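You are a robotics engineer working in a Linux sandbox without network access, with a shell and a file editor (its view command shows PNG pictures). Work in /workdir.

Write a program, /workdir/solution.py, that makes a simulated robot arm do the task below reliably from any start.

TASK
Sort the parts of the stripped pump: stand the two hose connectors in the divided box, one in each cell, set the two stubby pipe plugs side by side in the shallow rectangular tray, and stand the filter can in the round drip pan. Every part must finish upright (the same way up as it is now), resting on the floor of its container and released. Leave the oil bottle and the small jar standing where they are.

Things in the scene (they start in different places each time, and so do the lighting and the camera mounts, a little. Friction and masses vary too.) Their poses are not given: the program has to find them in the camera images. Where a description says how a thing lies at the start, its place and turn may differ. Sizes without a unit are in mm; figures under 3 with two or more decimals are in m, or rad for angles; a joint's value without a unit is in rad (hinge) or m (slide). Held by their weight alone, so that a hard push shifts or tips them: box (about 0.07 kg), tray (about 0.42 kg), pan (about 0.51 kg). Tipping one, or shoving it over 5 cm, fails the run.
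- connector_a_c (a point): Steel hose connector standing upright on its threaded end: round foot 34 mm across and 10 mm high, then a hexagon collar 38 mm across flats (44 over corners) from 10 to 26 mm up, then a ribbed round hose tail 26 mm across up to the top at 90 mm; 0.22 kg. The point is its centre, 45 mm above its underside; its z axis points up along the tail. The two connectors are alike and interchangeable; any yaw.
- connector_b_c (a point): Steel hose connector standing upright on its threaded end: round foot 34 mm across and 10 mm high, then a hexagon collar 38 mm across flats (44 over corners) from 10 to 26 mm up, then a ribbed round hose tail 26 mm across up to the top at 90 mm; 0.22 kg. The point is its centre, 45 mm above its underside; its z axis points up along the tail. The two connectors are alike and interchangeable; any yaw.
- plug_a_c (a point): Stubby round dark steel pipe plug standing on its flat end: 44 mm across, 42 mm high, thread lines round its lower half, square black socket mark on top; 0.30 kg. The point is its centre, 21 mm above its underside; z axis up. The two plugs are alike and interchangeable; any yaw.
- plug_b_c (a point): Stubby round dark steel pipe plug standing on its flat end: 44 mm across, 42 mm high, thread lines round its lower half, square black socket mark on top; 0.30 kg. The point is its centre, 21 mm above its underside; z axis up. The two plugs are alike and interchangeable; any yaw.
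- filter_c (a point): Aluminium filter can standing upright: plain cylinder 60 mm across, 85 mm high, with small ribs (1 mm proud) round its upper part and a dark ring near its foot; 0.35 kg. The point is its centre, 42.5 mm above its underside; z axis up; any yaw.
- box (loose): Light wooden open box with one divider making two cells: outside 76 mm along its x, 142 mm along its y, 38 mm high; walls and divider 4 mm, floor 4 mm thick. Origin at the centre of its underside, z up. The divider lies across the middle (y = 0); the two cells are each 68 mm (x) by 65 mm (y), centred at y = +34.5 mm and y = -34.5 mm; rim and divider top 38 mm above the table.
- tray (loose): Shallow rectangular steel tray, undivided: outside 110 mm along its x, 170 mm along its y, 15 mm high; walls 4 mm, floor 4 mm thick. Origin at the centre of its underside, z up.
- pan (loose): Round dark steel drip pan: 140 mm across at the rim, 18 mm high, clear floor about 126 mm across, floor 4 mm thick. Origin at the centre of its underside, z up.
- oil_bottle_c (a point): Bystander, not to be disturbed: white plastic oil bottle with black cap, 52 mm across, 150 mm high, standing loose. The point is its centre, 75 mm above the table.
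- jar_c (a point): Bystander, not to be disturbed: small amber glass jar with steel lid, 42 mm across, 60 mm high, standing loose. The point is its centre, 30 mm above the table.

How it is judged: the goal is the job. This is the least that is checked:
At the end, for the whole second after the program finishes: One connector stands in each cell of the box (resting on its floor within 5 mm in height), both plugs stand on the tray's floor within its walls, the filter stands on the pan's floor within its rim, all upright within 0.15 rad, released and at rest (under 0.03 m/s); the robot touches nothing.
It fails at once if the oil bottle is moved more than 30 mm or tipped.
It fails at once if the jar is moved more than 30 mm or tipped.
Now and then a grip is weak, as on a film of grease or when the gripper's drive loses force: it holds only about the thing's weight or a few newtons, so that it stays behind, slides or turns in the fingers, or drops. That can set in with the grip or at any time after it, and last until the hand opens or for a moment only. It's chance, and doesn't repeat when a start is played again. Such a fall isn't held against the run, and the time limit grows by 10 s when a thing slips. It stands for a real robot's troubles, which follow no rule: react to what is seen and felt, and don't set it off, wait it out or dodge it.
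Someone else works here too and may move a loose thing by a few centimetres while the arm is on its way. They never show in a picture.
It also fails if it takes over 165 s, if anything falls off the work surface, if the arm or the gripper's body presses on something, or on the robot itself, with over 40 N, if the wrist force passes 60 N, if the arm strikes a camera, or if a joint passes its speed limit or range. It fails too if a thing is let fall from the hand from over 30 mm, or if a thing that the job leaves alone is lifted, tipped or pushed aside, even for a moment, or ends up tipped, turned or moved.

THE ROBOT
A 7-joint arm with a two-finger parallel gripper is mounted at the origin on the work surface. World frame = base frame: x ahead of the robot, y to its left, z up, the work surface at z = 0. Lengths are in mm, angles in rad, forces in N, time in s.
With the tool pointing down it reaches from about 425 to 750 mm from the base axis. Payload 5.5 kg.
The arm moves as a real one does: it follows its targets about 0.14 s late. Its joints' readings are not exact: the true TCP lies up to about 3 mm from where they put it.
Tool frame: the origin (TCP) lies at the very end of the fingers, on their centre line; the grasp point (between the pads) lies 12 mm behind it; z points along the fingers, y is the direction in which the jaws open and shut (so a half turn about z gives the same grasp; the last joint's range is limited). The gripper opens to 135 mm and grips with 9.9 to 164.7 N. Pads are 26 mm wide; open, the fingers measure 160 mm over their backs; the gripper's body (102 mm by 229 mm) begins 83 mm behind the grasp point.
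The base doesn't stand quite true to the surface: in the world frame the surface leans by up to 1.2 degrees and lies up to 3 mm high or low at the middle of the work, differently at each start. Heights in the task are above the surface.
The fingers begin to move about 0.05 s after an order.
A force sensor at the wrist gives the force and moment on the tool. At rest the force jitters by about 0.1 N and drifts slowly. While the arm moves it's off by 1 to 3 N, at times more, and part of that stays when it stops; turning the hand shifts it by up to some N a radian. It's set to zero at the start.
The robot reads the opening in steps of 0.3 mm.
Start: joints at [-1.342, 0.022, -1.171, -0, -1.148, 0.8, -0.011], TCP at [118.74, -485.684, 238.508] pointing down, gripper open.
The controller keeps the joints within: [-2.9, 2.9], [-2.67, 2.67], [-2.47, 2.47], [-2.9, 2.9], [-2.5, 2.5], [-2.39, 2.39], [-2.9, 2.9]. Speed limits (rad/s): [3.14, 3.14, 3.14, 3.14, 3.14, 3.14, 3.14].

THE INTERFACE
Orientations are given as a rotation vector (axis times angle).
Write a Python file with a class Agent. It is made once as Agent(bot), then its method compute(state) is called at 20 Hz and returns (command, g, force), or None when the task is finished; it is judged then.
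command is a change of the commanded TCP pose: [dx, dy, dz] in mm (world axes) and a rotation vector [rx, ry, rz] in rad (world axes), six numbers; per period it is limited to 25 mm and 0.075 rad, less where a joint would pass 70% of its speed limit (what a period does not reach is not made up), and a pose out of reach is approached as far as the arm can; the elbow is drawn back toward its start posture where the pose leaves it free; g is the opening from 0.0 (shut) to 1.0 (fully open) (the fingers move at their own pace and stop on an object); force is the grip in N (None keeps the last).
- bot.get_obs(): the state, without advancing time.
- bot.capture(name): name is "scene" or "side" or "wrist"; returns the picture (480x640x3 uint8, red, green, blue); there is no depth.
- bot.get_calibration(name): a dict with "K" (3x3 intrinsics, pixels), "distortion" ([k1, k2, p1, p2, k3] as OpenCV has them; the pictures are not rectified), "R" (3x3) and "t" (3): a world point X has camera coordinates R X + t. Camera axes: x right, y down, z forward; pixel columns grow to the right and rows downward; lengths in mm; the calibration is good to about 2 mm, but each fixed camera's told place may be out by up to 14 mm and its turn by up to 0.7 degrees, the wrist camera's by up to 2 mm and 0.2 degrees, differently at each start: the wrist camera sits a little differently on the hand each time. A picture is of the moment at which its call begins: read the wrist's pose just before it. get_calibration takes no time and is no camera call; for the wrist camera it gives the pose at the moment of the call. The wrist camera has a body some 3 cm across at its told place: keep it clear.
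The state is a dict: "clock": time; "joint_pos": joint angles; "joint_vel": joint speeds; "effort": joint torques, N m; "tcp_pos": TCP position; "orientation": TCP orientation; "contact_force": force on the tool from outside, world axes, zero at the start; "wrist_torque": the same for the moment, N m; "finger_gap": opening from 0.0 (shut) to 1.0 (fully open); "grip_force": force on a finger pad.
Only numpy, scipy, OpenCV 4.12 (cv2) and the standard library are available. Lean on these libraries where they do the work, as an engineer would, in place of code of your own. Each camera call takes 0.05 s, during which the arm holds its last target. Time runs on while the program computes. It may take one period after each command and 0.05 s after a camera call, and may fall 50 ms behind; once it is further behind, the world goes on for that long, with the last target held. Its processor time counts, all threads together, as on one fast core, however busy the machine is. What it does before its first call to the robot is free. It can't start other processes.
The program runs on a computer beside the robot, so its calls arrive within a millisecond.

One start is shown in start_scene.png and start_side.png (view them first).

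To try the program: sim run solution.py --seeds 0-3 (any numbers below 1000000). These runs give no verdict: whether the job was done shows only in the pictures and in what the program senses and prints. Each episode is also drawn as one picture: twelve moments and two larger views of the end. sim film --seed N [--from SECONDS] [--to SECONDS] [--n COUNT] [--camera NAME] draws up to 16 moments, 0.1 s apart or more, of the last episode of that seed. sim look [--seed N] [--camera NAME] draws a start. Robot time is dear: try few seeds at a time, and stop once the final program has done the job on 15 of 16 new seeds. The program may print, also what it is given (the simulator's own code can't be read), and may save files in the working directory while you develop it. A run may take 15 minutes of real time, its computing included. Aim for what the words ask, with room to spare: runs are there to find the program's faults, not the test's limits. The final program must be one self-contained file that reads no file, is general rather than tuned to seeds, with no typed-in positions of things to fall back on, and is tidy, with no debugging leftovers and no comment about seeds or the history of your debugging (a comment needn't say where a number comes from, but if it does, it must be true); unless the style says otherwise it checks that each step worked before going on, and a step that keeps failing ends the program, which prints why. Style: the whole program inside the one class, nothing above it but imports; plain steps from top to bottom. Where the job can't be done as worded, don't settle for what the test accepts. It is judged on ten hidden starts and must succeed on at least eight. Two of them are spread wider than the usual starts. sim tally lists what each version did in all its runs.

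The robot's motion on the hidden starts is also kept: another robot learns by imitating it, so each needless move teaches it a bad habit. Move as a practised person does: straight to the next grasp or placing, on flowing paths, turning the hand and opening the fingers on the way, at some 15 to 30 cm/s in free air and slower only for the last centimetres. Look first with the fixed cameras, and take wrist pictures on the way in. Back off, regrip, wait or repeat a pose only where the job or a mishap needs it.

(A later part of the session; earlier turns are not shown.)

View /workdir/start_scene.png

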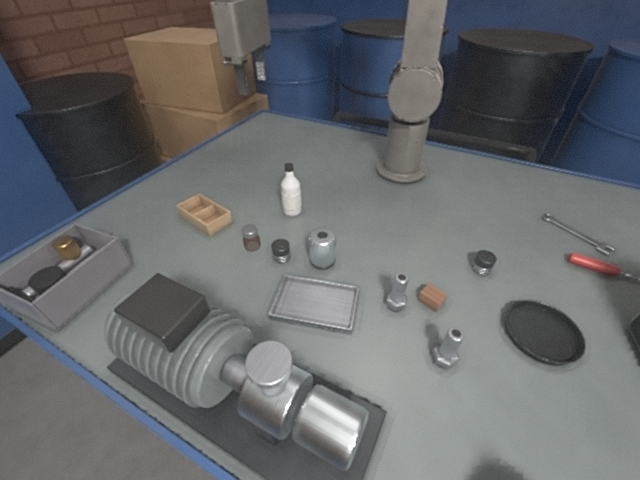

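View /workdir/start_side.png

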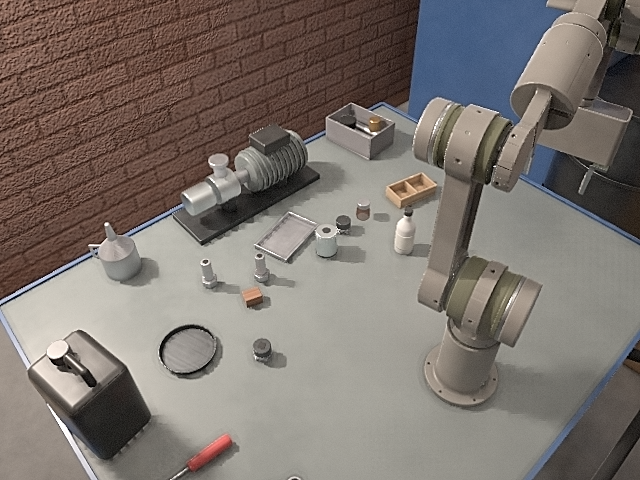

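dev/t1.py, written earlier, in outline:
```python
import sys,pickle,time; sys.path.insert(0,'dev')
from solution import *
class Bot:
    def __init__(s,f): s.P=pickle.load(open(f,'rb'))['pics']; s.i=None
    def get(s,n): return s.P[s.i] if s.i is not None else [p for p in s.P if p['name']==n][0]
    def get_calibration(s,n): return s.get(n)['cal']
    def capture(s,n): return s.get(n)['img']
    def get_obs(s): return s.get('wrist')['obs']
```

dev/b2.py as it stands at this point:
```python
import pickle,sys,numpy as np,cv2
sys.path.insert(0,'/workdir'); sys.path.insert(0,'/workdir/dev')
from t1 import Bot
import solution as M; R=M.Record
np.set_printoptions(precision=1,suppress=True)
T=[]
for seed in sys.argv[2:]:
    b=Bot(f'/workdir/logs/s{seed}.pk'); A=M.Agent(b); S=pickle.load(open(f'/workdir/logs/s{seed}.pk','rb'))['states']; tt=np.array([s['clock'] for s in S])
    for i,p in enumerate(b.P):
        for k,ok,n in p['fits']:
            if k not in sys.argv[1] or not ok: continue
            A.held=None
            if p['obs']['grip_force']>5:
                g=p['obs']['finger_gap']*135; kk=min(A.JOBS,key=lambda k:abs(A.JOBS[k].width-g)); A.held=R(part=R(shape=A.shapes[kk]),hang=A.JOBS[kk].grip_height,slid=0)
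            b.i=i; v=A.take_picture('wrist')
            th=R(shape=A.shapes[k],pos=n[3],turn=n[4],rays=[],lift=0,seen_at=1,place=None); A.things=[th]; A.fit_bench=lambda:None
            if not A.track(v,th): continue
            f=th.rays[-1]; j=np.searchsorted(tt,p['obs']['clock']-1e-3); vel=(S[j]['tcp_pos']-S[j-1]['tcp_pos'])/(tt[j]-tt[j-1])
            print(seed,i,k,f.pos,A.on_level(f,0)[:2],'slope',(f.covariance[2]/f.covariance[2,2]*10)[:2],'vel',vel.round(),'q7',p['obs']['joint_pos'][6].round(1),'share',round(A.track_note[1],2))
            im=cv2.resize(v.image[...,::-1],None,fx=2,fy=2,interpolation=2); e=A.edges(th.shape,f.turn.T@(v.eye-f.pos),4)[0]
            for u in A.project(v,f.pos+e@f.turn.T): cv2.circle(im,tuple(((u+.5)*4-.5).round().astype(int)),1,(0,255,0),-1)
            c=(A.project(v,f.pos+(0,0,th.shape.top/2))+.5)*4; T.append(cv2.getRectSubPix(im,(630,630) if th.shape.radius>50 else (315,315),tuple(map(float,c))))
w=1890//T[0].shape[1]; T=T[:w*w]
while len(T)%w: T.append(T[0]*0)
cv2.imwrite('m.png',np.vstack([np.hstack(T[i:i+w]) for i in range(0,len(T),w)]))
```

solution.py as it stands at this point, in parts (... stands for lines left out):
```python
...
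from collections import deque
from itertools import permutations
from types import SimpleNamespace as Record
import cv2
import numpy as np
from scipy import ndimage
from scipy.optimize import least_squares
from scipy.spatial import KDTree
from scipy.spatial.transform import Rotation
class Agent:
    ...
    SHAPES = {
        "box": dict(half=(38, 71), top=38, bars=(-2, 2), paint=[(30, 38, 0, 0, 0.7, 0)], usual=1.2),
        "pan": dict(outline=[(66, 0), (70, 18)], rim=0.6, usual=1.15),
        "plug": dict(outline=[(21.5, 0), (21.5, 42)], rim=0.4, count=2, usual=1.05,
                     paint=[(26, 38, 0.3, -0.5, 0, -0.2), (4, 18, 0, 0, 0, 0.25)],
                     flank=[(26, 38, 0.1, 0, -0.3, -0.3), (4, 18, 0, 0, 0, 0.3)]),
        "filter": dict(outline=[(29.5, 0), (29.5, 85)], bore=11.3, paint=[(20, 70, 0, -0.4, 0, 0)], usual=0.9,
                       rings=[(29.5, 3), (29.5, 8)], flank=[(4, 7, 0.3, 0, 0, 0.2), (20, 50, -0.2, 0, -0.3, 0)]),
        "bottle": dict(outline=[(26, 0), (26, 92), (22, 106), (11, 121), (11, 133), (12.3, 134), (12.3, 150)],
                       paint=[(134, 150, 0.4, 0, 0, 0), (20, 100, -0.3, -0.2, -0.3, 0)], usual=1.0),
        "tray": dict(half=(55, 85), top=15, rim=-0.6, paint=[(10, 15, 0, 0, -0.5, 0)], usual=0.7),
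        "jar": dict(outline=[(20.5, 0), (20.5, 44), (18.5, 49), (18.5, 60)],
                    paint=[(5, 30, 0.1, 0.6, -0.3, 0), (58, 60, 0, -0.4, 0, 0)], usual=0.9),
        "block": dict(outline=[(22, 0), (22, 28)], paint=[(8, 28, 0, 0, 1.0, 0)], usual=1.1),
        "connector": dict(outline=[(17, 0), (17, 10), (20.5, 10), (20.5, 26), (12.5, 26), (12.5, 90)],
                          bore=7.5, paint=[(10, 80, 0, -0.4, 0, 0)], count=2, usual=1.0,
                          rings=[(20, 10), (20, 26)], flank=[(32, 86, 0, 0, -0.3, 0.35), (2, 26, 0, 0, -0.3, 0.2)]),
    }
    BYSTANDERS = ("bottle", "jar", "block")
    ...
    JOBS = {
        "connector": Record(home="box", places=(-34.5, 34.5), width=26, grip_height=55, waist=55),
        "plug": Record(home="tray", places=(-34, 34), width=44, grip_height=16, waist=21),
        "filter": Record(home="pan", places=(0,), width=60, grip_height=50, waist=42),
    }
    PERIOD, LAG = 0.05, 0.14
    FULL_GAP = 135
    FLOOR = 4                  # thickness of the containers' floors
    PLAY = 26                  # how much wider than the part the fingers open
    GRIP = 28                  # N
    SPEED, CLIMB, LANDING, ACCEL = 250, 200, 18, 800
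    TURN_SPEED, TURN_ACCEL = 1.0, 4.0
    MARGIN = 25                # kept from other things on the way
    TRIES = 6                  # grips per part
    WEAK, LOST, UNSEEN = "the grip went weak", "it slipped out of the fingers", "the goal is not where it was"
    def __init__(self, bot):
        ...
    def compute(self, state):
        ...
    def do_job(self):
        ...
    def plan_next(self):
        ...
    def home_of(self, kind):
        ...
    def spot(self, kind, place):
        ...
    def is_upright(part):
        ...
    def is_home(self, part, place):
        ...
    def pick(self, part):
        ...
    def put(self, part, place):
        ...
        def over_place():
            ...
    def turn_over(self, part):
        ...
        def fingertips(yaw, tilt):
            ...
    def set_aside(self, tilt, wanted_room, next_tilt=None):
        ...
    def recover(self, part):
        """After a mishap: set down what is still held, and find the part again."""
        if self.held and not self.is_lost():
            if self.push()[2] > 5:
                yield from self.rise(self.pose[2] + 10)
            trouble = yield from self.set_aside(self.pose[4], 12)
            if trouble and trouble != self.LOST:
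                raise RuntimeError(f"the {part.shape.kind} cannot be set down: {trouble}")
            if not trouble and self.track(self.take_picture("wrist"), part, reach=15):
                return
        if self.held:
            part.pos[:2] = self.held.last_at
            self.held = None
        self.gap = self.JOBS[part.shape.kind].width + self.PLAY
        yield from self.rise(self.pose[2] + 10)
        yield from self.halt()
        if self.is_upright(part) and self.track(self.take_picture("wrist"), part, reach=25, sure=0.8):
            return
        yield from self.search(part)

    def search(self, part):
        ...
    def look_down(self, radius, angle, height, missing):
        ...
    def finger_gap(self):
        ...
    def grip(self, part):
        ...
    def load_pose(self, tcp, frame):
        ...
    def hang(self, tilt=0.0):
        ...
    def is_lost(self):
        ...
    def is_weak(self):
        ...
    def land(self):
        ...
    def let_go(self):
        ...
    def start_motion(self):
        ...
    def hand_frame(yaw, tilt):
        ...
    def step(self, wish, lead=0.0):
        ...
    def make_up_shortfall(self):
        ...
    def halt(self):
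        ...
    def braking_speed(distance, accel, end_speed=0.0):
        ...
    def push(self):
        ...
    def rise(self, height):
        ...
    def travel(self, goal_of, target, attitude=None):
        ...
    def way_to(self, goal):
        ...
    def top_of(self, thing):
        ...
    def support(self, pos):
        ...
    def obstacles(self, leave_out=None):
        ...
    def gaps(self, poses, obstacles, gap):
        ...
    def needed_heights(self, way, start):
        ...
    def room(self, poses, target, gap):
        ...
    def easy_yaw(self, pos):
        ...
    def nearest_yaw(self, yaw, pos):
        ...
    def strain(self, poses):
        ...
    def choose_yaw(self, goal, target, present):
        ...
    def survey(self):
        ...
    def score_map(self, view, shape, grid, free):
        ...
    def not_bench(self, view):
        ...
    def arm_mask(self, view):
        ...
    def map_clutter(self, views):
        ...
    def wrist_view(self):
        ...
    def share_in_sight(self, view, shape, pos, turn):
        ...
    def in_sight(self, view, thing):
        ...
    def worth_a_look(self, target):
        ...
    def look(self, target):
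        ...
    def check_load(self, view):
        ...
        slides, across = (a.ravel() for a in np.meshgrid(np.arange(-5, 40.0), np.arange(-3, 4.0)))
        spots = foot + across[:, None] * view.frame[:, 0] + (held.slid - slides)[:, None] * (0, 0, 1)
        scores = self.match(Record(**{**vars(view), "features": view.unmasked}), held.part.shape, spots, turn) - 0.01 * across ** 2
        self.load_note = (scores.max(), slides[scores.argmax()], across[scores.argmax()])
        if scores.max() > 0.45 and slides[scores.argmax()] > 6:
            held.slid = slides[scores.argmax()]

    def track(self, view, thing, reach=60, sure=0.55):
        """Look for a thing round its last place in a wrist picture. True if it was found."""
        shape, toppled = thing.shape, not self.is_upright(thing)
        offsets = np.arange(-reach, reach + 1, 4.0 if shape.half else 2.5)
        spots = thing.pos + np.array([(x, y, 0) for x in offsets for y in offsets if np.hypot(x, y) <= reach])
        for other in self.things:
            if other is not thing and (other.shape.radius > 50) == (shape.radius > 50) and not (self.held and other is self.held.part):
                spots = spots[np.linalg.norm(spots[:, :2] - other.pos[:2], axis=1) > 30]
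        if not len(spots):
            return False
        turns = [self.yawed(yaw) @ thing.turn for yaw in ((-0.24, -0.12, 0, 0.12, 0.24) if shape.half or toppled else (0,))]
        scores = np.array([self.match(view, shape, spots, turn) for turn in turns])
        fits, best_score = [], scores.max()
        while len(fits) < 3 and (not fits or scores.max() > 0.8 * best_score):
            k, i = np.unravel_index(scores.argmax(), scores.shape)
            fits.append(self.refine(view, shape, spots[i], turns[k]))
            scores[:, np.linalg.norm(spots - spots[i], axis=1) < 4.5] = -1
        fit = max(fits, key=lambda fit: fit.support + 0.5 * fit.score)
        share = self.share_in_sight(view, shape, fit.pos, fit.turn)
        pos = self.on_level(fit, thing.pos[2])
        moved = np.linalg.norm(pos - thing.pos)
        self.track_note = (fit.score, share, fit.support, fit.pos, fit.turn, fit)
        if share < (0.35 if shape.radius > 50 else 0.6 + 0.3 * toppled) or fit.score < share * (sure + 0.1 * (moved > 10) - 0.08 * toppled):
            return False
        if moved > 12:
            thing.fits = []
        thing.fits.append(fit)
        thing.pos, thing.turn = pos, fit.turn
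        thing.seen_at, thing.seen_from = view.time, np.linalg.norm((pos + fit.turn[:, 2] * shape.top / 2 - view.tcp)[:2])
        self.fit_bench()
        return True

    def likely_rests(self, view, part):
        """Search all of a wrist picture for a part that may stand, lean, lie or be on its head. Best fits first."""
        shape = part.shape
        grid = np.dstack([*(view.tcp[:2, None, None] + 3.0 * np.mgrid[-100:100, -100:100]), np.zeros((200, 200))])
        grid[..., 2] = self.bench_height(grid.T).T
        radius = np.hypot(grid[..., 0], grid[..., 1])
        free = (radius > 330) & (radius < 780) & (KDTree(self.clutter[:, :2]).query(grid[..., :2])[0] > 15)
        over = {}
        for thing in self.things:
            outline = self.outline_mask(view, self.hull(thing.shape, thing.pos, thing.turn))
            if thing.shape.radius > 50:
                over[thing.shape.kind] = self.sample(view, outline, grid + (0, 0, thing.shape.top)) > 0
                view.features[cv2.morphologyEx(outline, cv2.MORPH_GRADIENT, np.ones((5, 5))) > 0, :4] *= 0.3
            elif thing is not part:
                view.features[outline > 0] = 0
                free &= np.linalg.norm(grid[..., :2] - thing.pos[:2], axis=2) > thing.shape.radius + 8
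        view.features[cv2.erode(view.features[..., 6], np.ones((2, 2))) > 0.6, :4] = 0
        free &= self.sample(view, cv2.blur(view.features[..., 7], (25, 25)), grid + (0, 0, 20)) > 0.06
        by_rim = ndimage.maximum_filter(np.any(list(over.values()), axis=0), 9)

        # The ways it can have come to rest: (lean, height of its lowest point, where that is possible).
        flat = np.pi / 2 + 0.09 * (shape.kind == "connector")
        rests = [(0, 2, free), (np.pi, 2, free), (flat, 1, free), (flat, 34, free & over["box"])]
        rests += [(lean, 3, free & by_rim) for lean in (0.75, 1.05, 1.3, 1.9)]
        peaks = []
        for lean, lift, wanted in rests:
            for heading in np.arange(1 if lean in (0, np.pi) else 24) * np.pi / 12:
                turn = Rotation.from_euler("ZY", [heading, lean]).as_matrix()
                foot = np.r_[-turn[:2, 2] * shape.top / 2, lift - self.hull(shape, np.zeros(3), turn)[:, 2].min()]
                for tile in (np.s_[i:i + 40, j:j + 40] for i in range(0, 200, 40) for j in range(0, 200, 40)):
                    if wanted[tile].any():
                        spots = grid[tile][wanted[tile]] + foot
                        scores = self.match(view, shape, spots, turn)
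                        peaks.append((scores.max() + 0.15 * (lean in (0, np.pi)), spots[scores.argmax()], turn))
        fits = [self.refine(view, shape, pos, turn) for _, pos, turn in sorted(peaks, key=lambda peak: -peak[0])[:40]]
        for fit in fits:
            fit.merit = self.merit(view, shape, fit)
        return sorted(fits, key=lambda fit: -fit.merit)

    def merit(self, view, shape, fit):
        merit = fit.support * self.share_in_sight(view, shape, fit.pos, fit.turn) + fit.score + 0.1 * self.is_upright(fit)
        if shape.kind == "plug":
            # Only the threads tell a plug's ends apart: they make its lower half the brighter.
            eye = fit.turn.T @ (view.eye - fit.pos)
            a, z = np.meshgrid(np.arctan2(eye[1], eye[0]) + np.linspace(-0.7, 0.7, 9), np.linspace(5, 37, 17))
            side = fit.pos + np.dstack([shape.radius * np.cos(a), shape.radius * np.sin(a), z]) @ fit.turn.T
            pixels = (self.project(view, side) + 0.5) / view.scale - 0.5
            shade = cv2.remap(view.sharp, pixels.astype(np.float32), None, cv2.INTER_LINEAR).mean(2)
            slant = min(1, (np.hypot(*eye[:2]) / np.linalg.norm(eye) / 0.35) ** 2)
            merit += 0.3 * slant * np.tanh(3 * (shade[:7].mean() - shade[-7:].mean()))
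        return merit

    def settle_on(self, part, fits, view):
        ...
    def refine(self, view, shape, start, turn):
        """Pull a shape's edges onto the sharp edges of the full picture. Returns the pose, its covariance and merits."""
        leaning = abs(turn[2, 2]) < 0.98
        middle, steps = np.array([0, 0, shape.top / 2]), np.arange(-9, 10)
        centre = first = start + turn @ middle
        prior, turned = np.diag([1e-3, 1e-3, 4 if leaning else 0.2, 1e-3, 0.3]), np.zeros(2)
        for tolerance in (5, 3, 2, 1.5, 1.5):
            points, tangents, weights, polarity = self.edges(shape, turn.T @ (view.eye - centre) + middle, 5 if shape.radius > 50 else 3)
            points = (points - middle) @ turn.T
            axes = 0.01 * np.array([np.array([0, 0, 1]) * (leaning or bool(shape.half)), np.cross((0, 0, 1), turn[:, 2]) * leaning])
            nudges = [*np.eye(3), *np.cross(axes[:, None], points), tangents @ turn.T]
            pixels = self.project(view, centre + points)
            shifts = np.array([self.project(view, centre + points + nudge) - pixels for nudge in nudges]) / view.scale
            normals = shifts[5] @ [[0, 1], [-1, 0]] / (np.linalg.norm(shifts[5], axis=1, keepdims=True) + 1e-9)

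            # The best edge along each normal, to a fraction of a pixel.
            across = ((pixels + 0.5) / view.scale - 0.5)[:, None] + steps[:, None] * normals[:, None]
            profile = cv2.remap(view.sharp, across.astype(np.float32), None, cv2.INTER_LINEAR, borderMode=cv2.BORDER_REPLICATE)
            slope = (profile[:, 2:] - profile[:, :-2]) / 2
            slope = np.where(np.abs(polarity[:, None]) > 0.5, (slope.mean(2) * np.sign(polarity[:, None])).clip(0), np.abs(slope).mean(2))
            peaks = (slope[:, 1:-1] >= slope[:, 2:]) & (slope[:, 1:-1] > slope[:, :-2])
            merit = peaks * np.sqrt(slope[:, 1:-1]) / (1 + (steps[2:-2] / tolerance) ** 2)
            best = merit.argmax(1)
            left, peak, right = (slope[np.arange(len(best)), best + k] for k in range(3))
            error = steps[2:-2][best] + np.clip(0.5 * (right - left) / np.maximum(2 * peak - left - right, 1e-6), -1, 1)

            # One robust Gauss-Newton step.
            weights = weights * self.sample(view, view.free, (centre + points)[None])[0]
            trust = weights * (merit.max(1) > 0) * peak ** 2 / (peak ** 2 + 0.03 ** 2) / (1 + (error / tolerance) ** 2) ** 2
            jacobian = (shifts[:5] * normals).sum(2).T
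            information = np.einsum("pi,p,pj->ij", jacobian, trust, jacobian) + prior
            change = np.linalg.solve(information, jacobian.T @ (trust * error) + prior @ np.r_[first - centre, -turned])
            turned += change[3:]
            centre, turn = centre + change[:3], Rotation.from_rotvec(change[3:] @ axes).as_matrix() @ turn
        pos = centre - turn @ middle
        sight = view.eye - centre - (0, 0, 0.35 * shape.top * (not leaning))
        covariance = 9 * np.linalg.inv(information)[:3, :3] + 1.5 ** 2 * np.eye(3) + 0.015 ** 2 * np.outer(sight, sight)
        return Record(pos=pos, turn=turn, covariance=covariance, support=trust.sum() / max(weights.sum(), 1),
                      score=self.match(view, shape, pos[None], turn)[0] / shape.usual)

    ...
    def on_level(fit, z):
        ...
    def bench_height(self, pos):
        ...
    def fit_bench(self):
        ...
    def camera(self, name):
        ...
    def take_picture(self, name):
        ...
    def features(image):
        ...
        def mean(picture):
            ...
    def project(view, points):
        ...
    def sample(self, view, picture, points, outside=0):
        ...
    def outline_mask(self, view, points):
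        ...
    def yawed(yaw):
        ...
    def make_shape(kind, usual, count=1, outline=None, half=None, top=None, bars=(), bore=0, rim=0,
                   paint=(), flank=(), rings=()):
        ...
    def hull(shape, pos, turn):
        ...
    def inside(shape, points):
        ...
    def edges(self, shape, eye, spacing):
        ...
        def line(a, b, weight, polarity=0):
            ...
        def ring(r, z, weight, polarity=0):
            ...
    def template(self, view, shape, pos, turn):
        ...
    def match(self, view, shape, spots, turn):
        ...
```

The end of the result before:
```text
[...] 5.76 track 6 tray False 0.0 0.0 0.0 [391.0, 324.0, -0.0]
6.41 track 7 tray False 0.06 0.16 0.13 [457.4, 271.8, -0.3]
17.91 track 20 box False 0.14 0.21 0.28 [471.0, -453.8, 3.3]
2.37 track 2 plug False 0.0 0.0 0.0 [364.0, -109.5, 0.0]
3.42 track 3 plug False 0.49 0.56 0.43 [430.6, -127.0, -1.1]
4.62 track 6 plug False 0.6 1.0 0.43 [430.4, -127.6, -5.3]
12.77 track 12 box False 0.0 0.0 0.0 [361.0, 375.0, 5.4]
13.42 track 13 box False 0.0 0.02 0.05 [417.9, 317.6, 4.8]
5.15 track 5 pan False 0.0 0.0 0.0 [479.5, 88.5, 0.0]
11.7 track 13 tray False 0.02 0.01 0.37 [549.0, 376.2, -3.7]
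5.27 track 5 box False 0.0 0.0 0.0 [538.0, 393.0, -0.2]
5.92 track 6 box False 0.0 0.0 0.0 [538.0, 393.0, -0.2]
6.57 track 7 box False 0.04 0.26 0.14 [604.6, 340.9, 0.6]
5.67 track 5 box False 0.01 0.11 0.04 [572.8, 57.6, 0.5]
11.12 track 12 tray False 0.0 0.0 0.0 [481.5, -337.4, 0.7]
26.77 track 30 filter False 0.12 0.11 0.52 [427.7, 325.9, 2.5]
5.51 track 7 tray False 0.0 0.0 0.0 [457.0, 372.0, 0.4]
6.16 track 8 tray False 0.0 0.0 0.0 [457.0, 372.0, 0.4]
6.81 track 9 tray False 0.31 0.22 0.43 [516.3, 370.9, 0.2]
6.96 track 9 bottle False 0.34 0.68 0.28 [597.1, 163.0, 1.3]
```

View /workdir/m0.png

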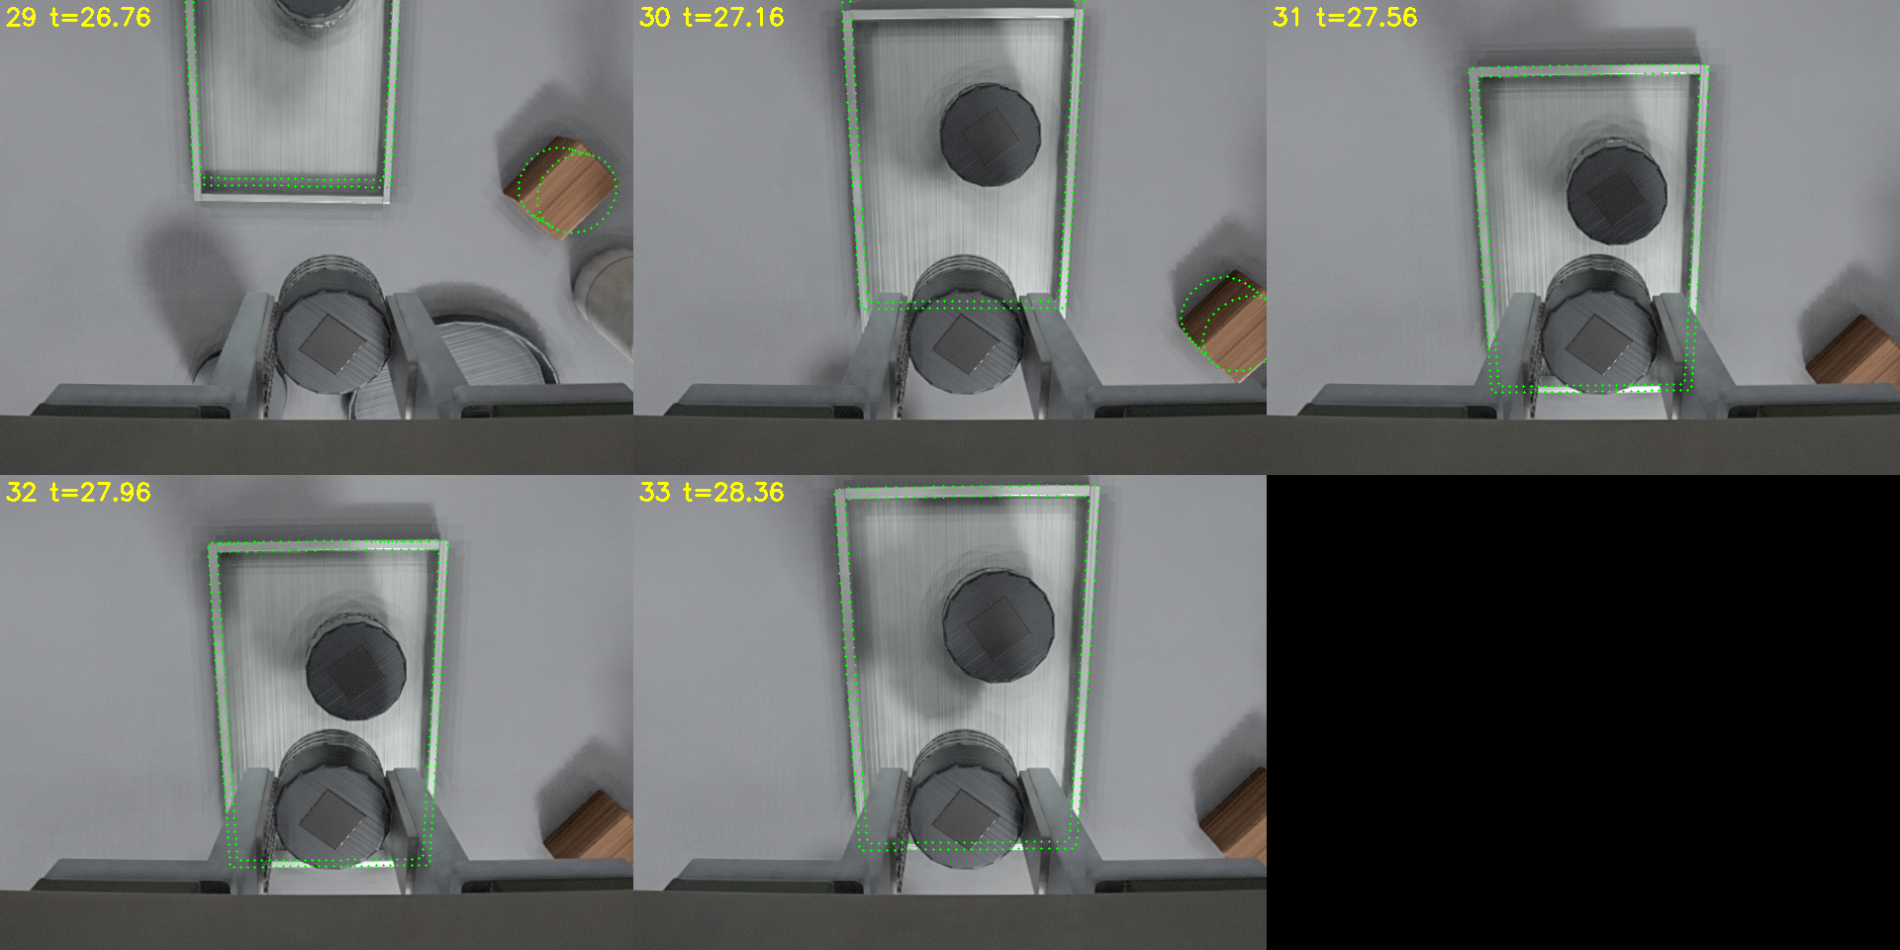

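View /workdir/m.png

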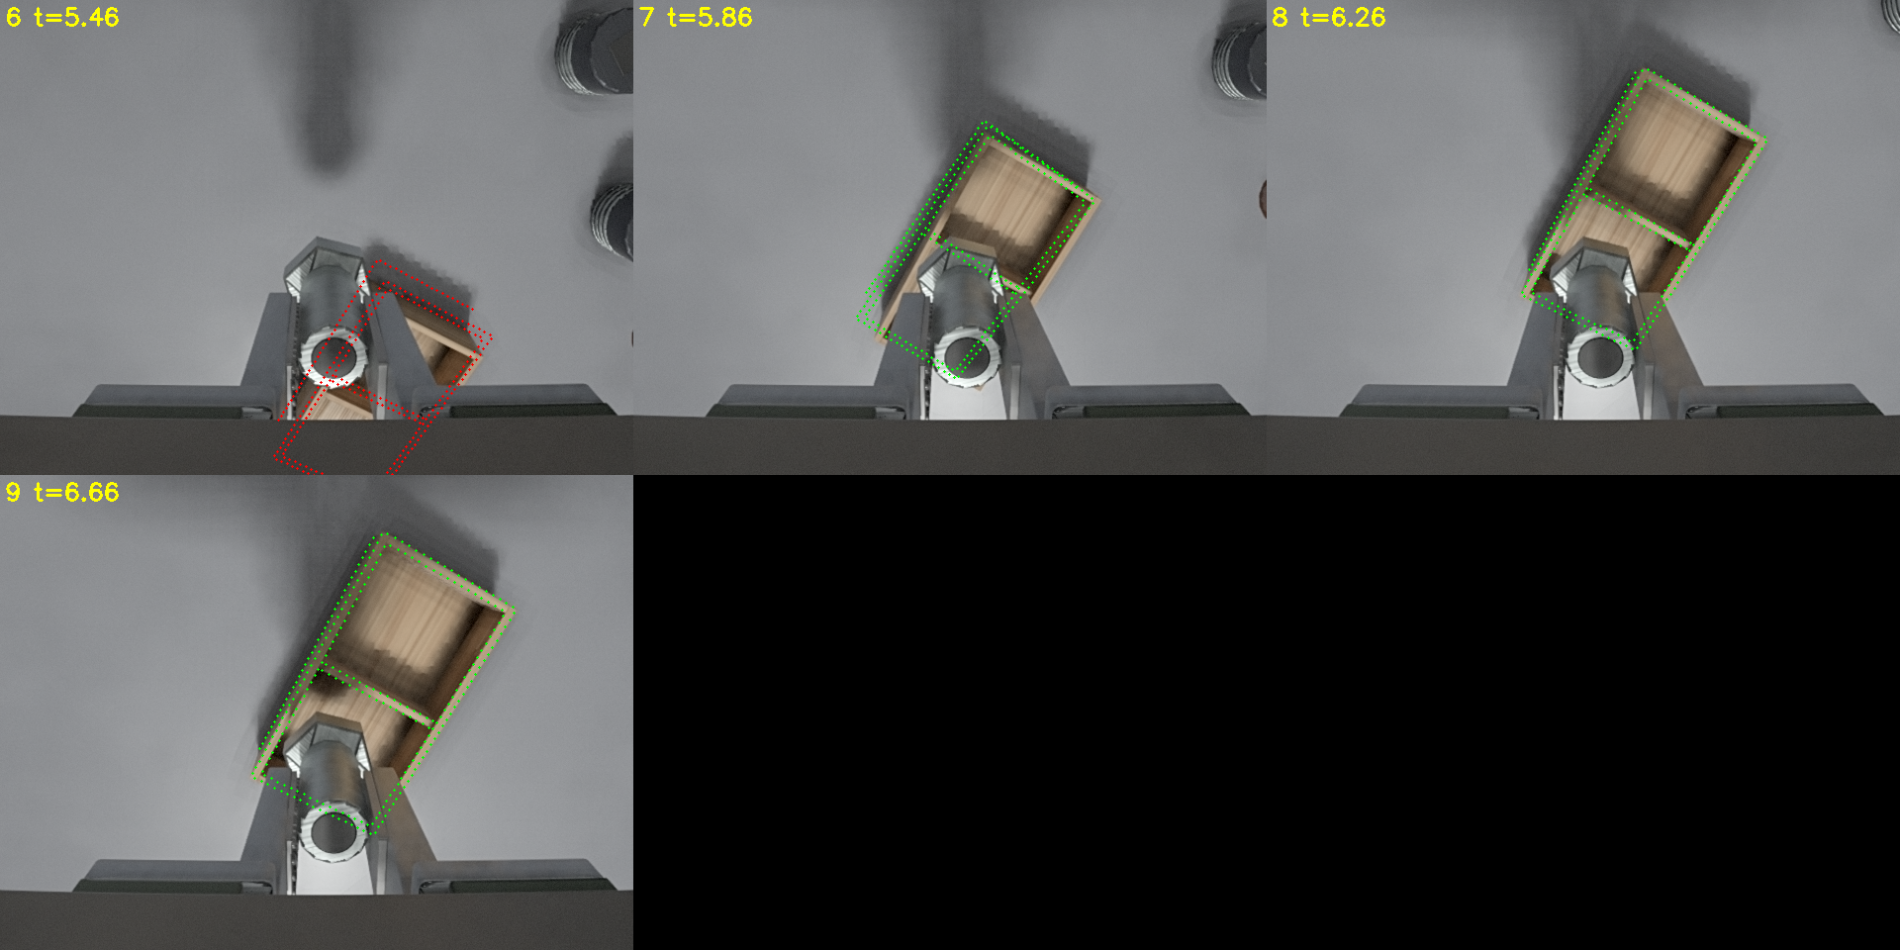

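```bash
cd /workdir; cat > dev/replay.py <<'E'
import pickle,sys,time,importlib,numpy as np
sys.path.insert(0,'/workdir'); sys.path.insert(0,'/workdir/dev')
from t1 import Bot
M=importlib.import_module(sys.argv[1]); R=M.Record
def one(seed):
    b=Bot(f'/workdir/logs/s{seed}.pk'); A=M.Agent(b); A.survey(); out=[]; L=pickle.load(open(f'/workdir/logs/s{seed}.pk','rb'))
    final={k:p for k,p,_ in L['things']}
    for i,p in enumerate(b.P):
        if not p['fits']: continue
        A.held=None
        if p['obs']['grip_force']>5:
            g=p['obs']['finger_gap']*135; k=min(A.JOBS,key=lambda k:abs(A.JOBS[k].width-g)); A.held=R(part=R(shape=A.shapes[k]),foot=np.array([0,0,A.JOBS[k].grip_height]),turn=np.diag([1,-1,-1]),slid=0)
        b.i=i; v=A.take_picture('wrist')
        for k,ok,n in p['fits']:
            if k not in('box','tray','pan','jar','bottle'): continue
            th=[t for t in A.things if t.shape.kind==k][0]
            A.track_note=None; t=time.process_time(); ok=A.track(v,th); t=time.process_time()-t
            if A.track_note and A.track_note[1]>.3: out.append((seed,i,k,ok,np.linalg.norm(th.pos[:2]-final[k][:2]),t,*A.track_note[:3]))
    return out
from multiprocessing import Pool
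O=sum(Pool(4).map(one,sys.argv[2:]),[])
for k in('box','tray','pan','jar','bottle'):
    o=[x for x in O if x[2]==k]; e=[x[4] for x in o if x[3]]
    print(k,len(o),'rejected',sum(not x[3] for x in o),'err 50/90/max',np.percentile(e,[50,90,100]).round(1),'ms',np.percentile([x[5]*1e3 for x in o],[50,100]).round())
for x in O:
    if x[4]>6 or not x[3]: print(x[:4],np.round(x[4:],2))
E
python3 dev/replay.py solution $(seq 12 19) | head -5
python3 - <<'E'
exec(open('dev/ed.py').read())
between("        turns = [self.yawed(yaw) @ thing.turn for yaw in ((-0.24","        pos = self.on_level(fit, thing.pos[2])",'''        yaws = np.arange(-2, 3) if shape.half or toppled else [0]
        pos, turn = self.best_match(view, shape, spots, [self.yawed(0.12 * yaw) @ thing.turn for yaw in yaws])
        spots = pos + np.c_[1.5 * np.mgrid[-8:9, -8:9].reshape(2, -1).T, np.zeros(17 * 17)]
        fit = self.refine(view, shape, *self.best_match(view, shape, spots, [self.yawed(0.04 * yaw) @ turn for yaw in yaws]))
        if thing.fits and np.linalg.norm(self.on_level(fit, thing.pos[2]) - thing.pos) > 2:
            unmoved = self.refine(view, shape, thing.pos, thing.turn)
            if unmoved.score + unmoved.support > 0.9 * (fit.score + fit.support):
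                fit = unmoved
        share = fit.share
''')
rep("    def likely_rests(",'''    def best_match(self, view, shape, spots, turns):
        scores = np.array([self.match(view, shape, spots, turn) for turn in turns])
        k, i = np.unravel_index(scores.argmax(), scores.shape)
        return spots[i], turns[k]

    def likely_rests(''')
rep("""        return Record(pos=pos, turn=turn, covariance=covariance, support=trust.sum() / max(weights.sum(), 1),
""","""        share = self.share_in_sight(view, shape, pos, turn)
        return Record(pos=pos, turn=turn, covariance=covariance, share=share, support=share * trust.sum() / max(weights.sum(), 1),
""")
rep("fit.support * self.share_in_sight(view, shape, fit.pos, fit.turn) + fit.score","fit.support + fit.score")
rep("""        if share < (0.35 if shape.radius > 50 else 0.6 + 0.3 * toppled) or fit.score < share * (sure + 0.1 * (moved > 10) - 0.08 * toppled):
            return False
""","""        if share < (0.35 if shape.radius > 50 else 0.6 + 0.3 * toppled) or fit.support < share * 0.25:
            return False
        if fit.score + fit.support < share * (sure + 0.1 * (moved > 10)):
            return False
""")
rep("reach=60, sure=0.55","reach=60, sure=0.88"); rep("reach=25, sure=0.8","reach=25, sure=1.2")
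rep("offsets = np.arange(-reach, reach + 1, 4.0 if shape.half else 2.5)","offsets = np.arange(-reach, reach + 1, 3.0 if shape.half else 2.5)")
save()
E
python3 dev/replay.py solution $(seq 12 19);  python3 dev/show.py n 15 3 6; python3 dev/show.py p 15 3 5.5
```

View /workdir/m.png

```text
box 61 rejected 0 err 50/90/max [3.2 6.9 8.9] ms [28. 32.]
tray 56 rejected 0 err 50/90/max [ 1.4  3.7 24.7] ms [19. 33.]
pan 41 rejected 0 err 50/90/max [ 4.   7.8 12.6] ms [17. 20.]
jar 31 rejected 0 err 50/90/max [1.1 4.  7. ] ms [12. 16.]
bottle 23 rejected 1 err 50/90/max [2.2 4.8 6.3] ms [13. 20.]
box 61 rejected 0 err 50/90/max [2.8 6.1 7.5] ms [24. 35.]
tray 56 rejected 0 err 50/90/max [1.3 3.3 5.1] ms [24. 37.]
pan 41 rejected 0 err 50/90/max [ 3.7  7.8 12.8] ms [14. 16.]
jar 31 rejected 0 err 50/90/max [1.4 4.1 7.7] ms [12. 19.]
bottle 23 rejected 1 err 50/90/max [2.2 4.7 6.4] ms [14. 21.]
('12', 15, 'pan', True) [6.32 0.01 0.46 0.51 0.2 ]
('14', 7, 'pan', True) [1.285e+01 1.000e-02 6.300e-01 6.400e-01 2.200e-01]
('14', 28, 'pan', True) [7.55 0.01 0.79 0.63 0.44]
('14', 29, 'pan', True) [7.96 0.01 0.68 0.55 0.39]
('14', 31, 'pan', True) [7.79 0.01 0.88 0.81 0.58]
('14', 32, 'pan', True) [8.22 0.02 0.58 0.73 0.5 ]
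('15', 11, 'pan', True) [6.25 0.01 0.86 0.67 0.32]
('15', 12, 'pan', True) [6.13 0.01 1.09 1.   0.44]
('15', 13, 'jar', True) [7.66 0.01 1.05 1.   0.43]
('15', 13, 'pan', True) [6.   0.02 0.5  0.55 0.18]
('15', 26, 'pan', True) [7.26 0.01 0.77 0.8  0.26]
('16', 3, 'box', True) [6.12 0.02 0.91 0.7  0.38]
('16', 4, 'box', True) [6.07 0.02 0.95 0.76 0.37]
('16', 6, 'bottle', True) [6.07 0.01 0.79 0.9  0.5 ]
('16', 12, 'bottle', True) [6.43 0.01 0.75 0.89 0.38]
('18', 8, 'box', True) [6.44 0.02 0.96 0.72 0.41]
('18', 10, 'box', True) [7.08 0.03 1.33 1.   0.45]
('19', 9, 'bottle', False) [1.412e+01 1.000e-02 3.900e-01 6.800e-01 1.800e-01]
('19', 19, 'pan', True) [9.52 0.01 1.   0.88 0.56]
('19', 22, 'box', True) [7.48 0.02 0.81 0.66 0.31]
('19', 23, 'box', True) [7.33 0.02 0.8  0.65 0.27]
('19', 29, 'box', True) [6.14 0.03 0.52 0.55 0.16]
3.42 track 3 plug False 0.49 0.56 0.43 [430.6, -127.0, -1.1]
3.52 track 3 block True 0.86 0.81 0.36 [531.8, -178.3, -1.0]
3.82 track 4 plug True 0.81 1.0 0.2 [424.7, -122.0, -1.6]
3.92 track 4 block True 0.82 1.0 0.21 [529.0, -181.1, -1.1]
4.22 track 5 plug True 0.81 1.0 0.24 [424.8, -115.3, -1.5]
4.32 track 5 connector True 1.1 0.96 0.38 [521.3, -35.0, -2.6]
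4.62 track 6 plug False 0.6 1.0 0.43 [430.4, -127.6, -5.3]
5.07 ARRIVED None room 38.3 q7 1.21 plane [-1.84, 0.32, 0.43]
5.37 TRAVEL tray [ 390. -501.   22.] []
('box', array([424.6, 374.5,   5.5]), array([5.2, 2.4]))
('pan', array([604.2,  60.8,   1.4]), array([-2. ,  2.5]))
('plug', array([ 371.7, -440.3,   -2.6]), array([-5.3,  4.4]))
('plug', array([ 389.8, -516.5,   -3.7]), array([-5.6,  4.6]))
('filter', array([610.3,  59. ,   5.4]), array([0.8, 4.4]))
('bottle', array([ 634. , -177. ,   -1.9]), None)
('tray', array([ 382.2, -471.7,   -7. ]), array([-5.3,  2.6]))
('jar', array([530. , 188.9,   3.1]), array([3.2, 2.8]))
('block', array([ 530.2, -188.1,   -2.4]), None)
('connector', array([414.3, 340.2,   8.9]), array([5.2, 5.3]))
('connector', array([432.3, 401.2,   9.9]), array([7.2, 5.5]))
```

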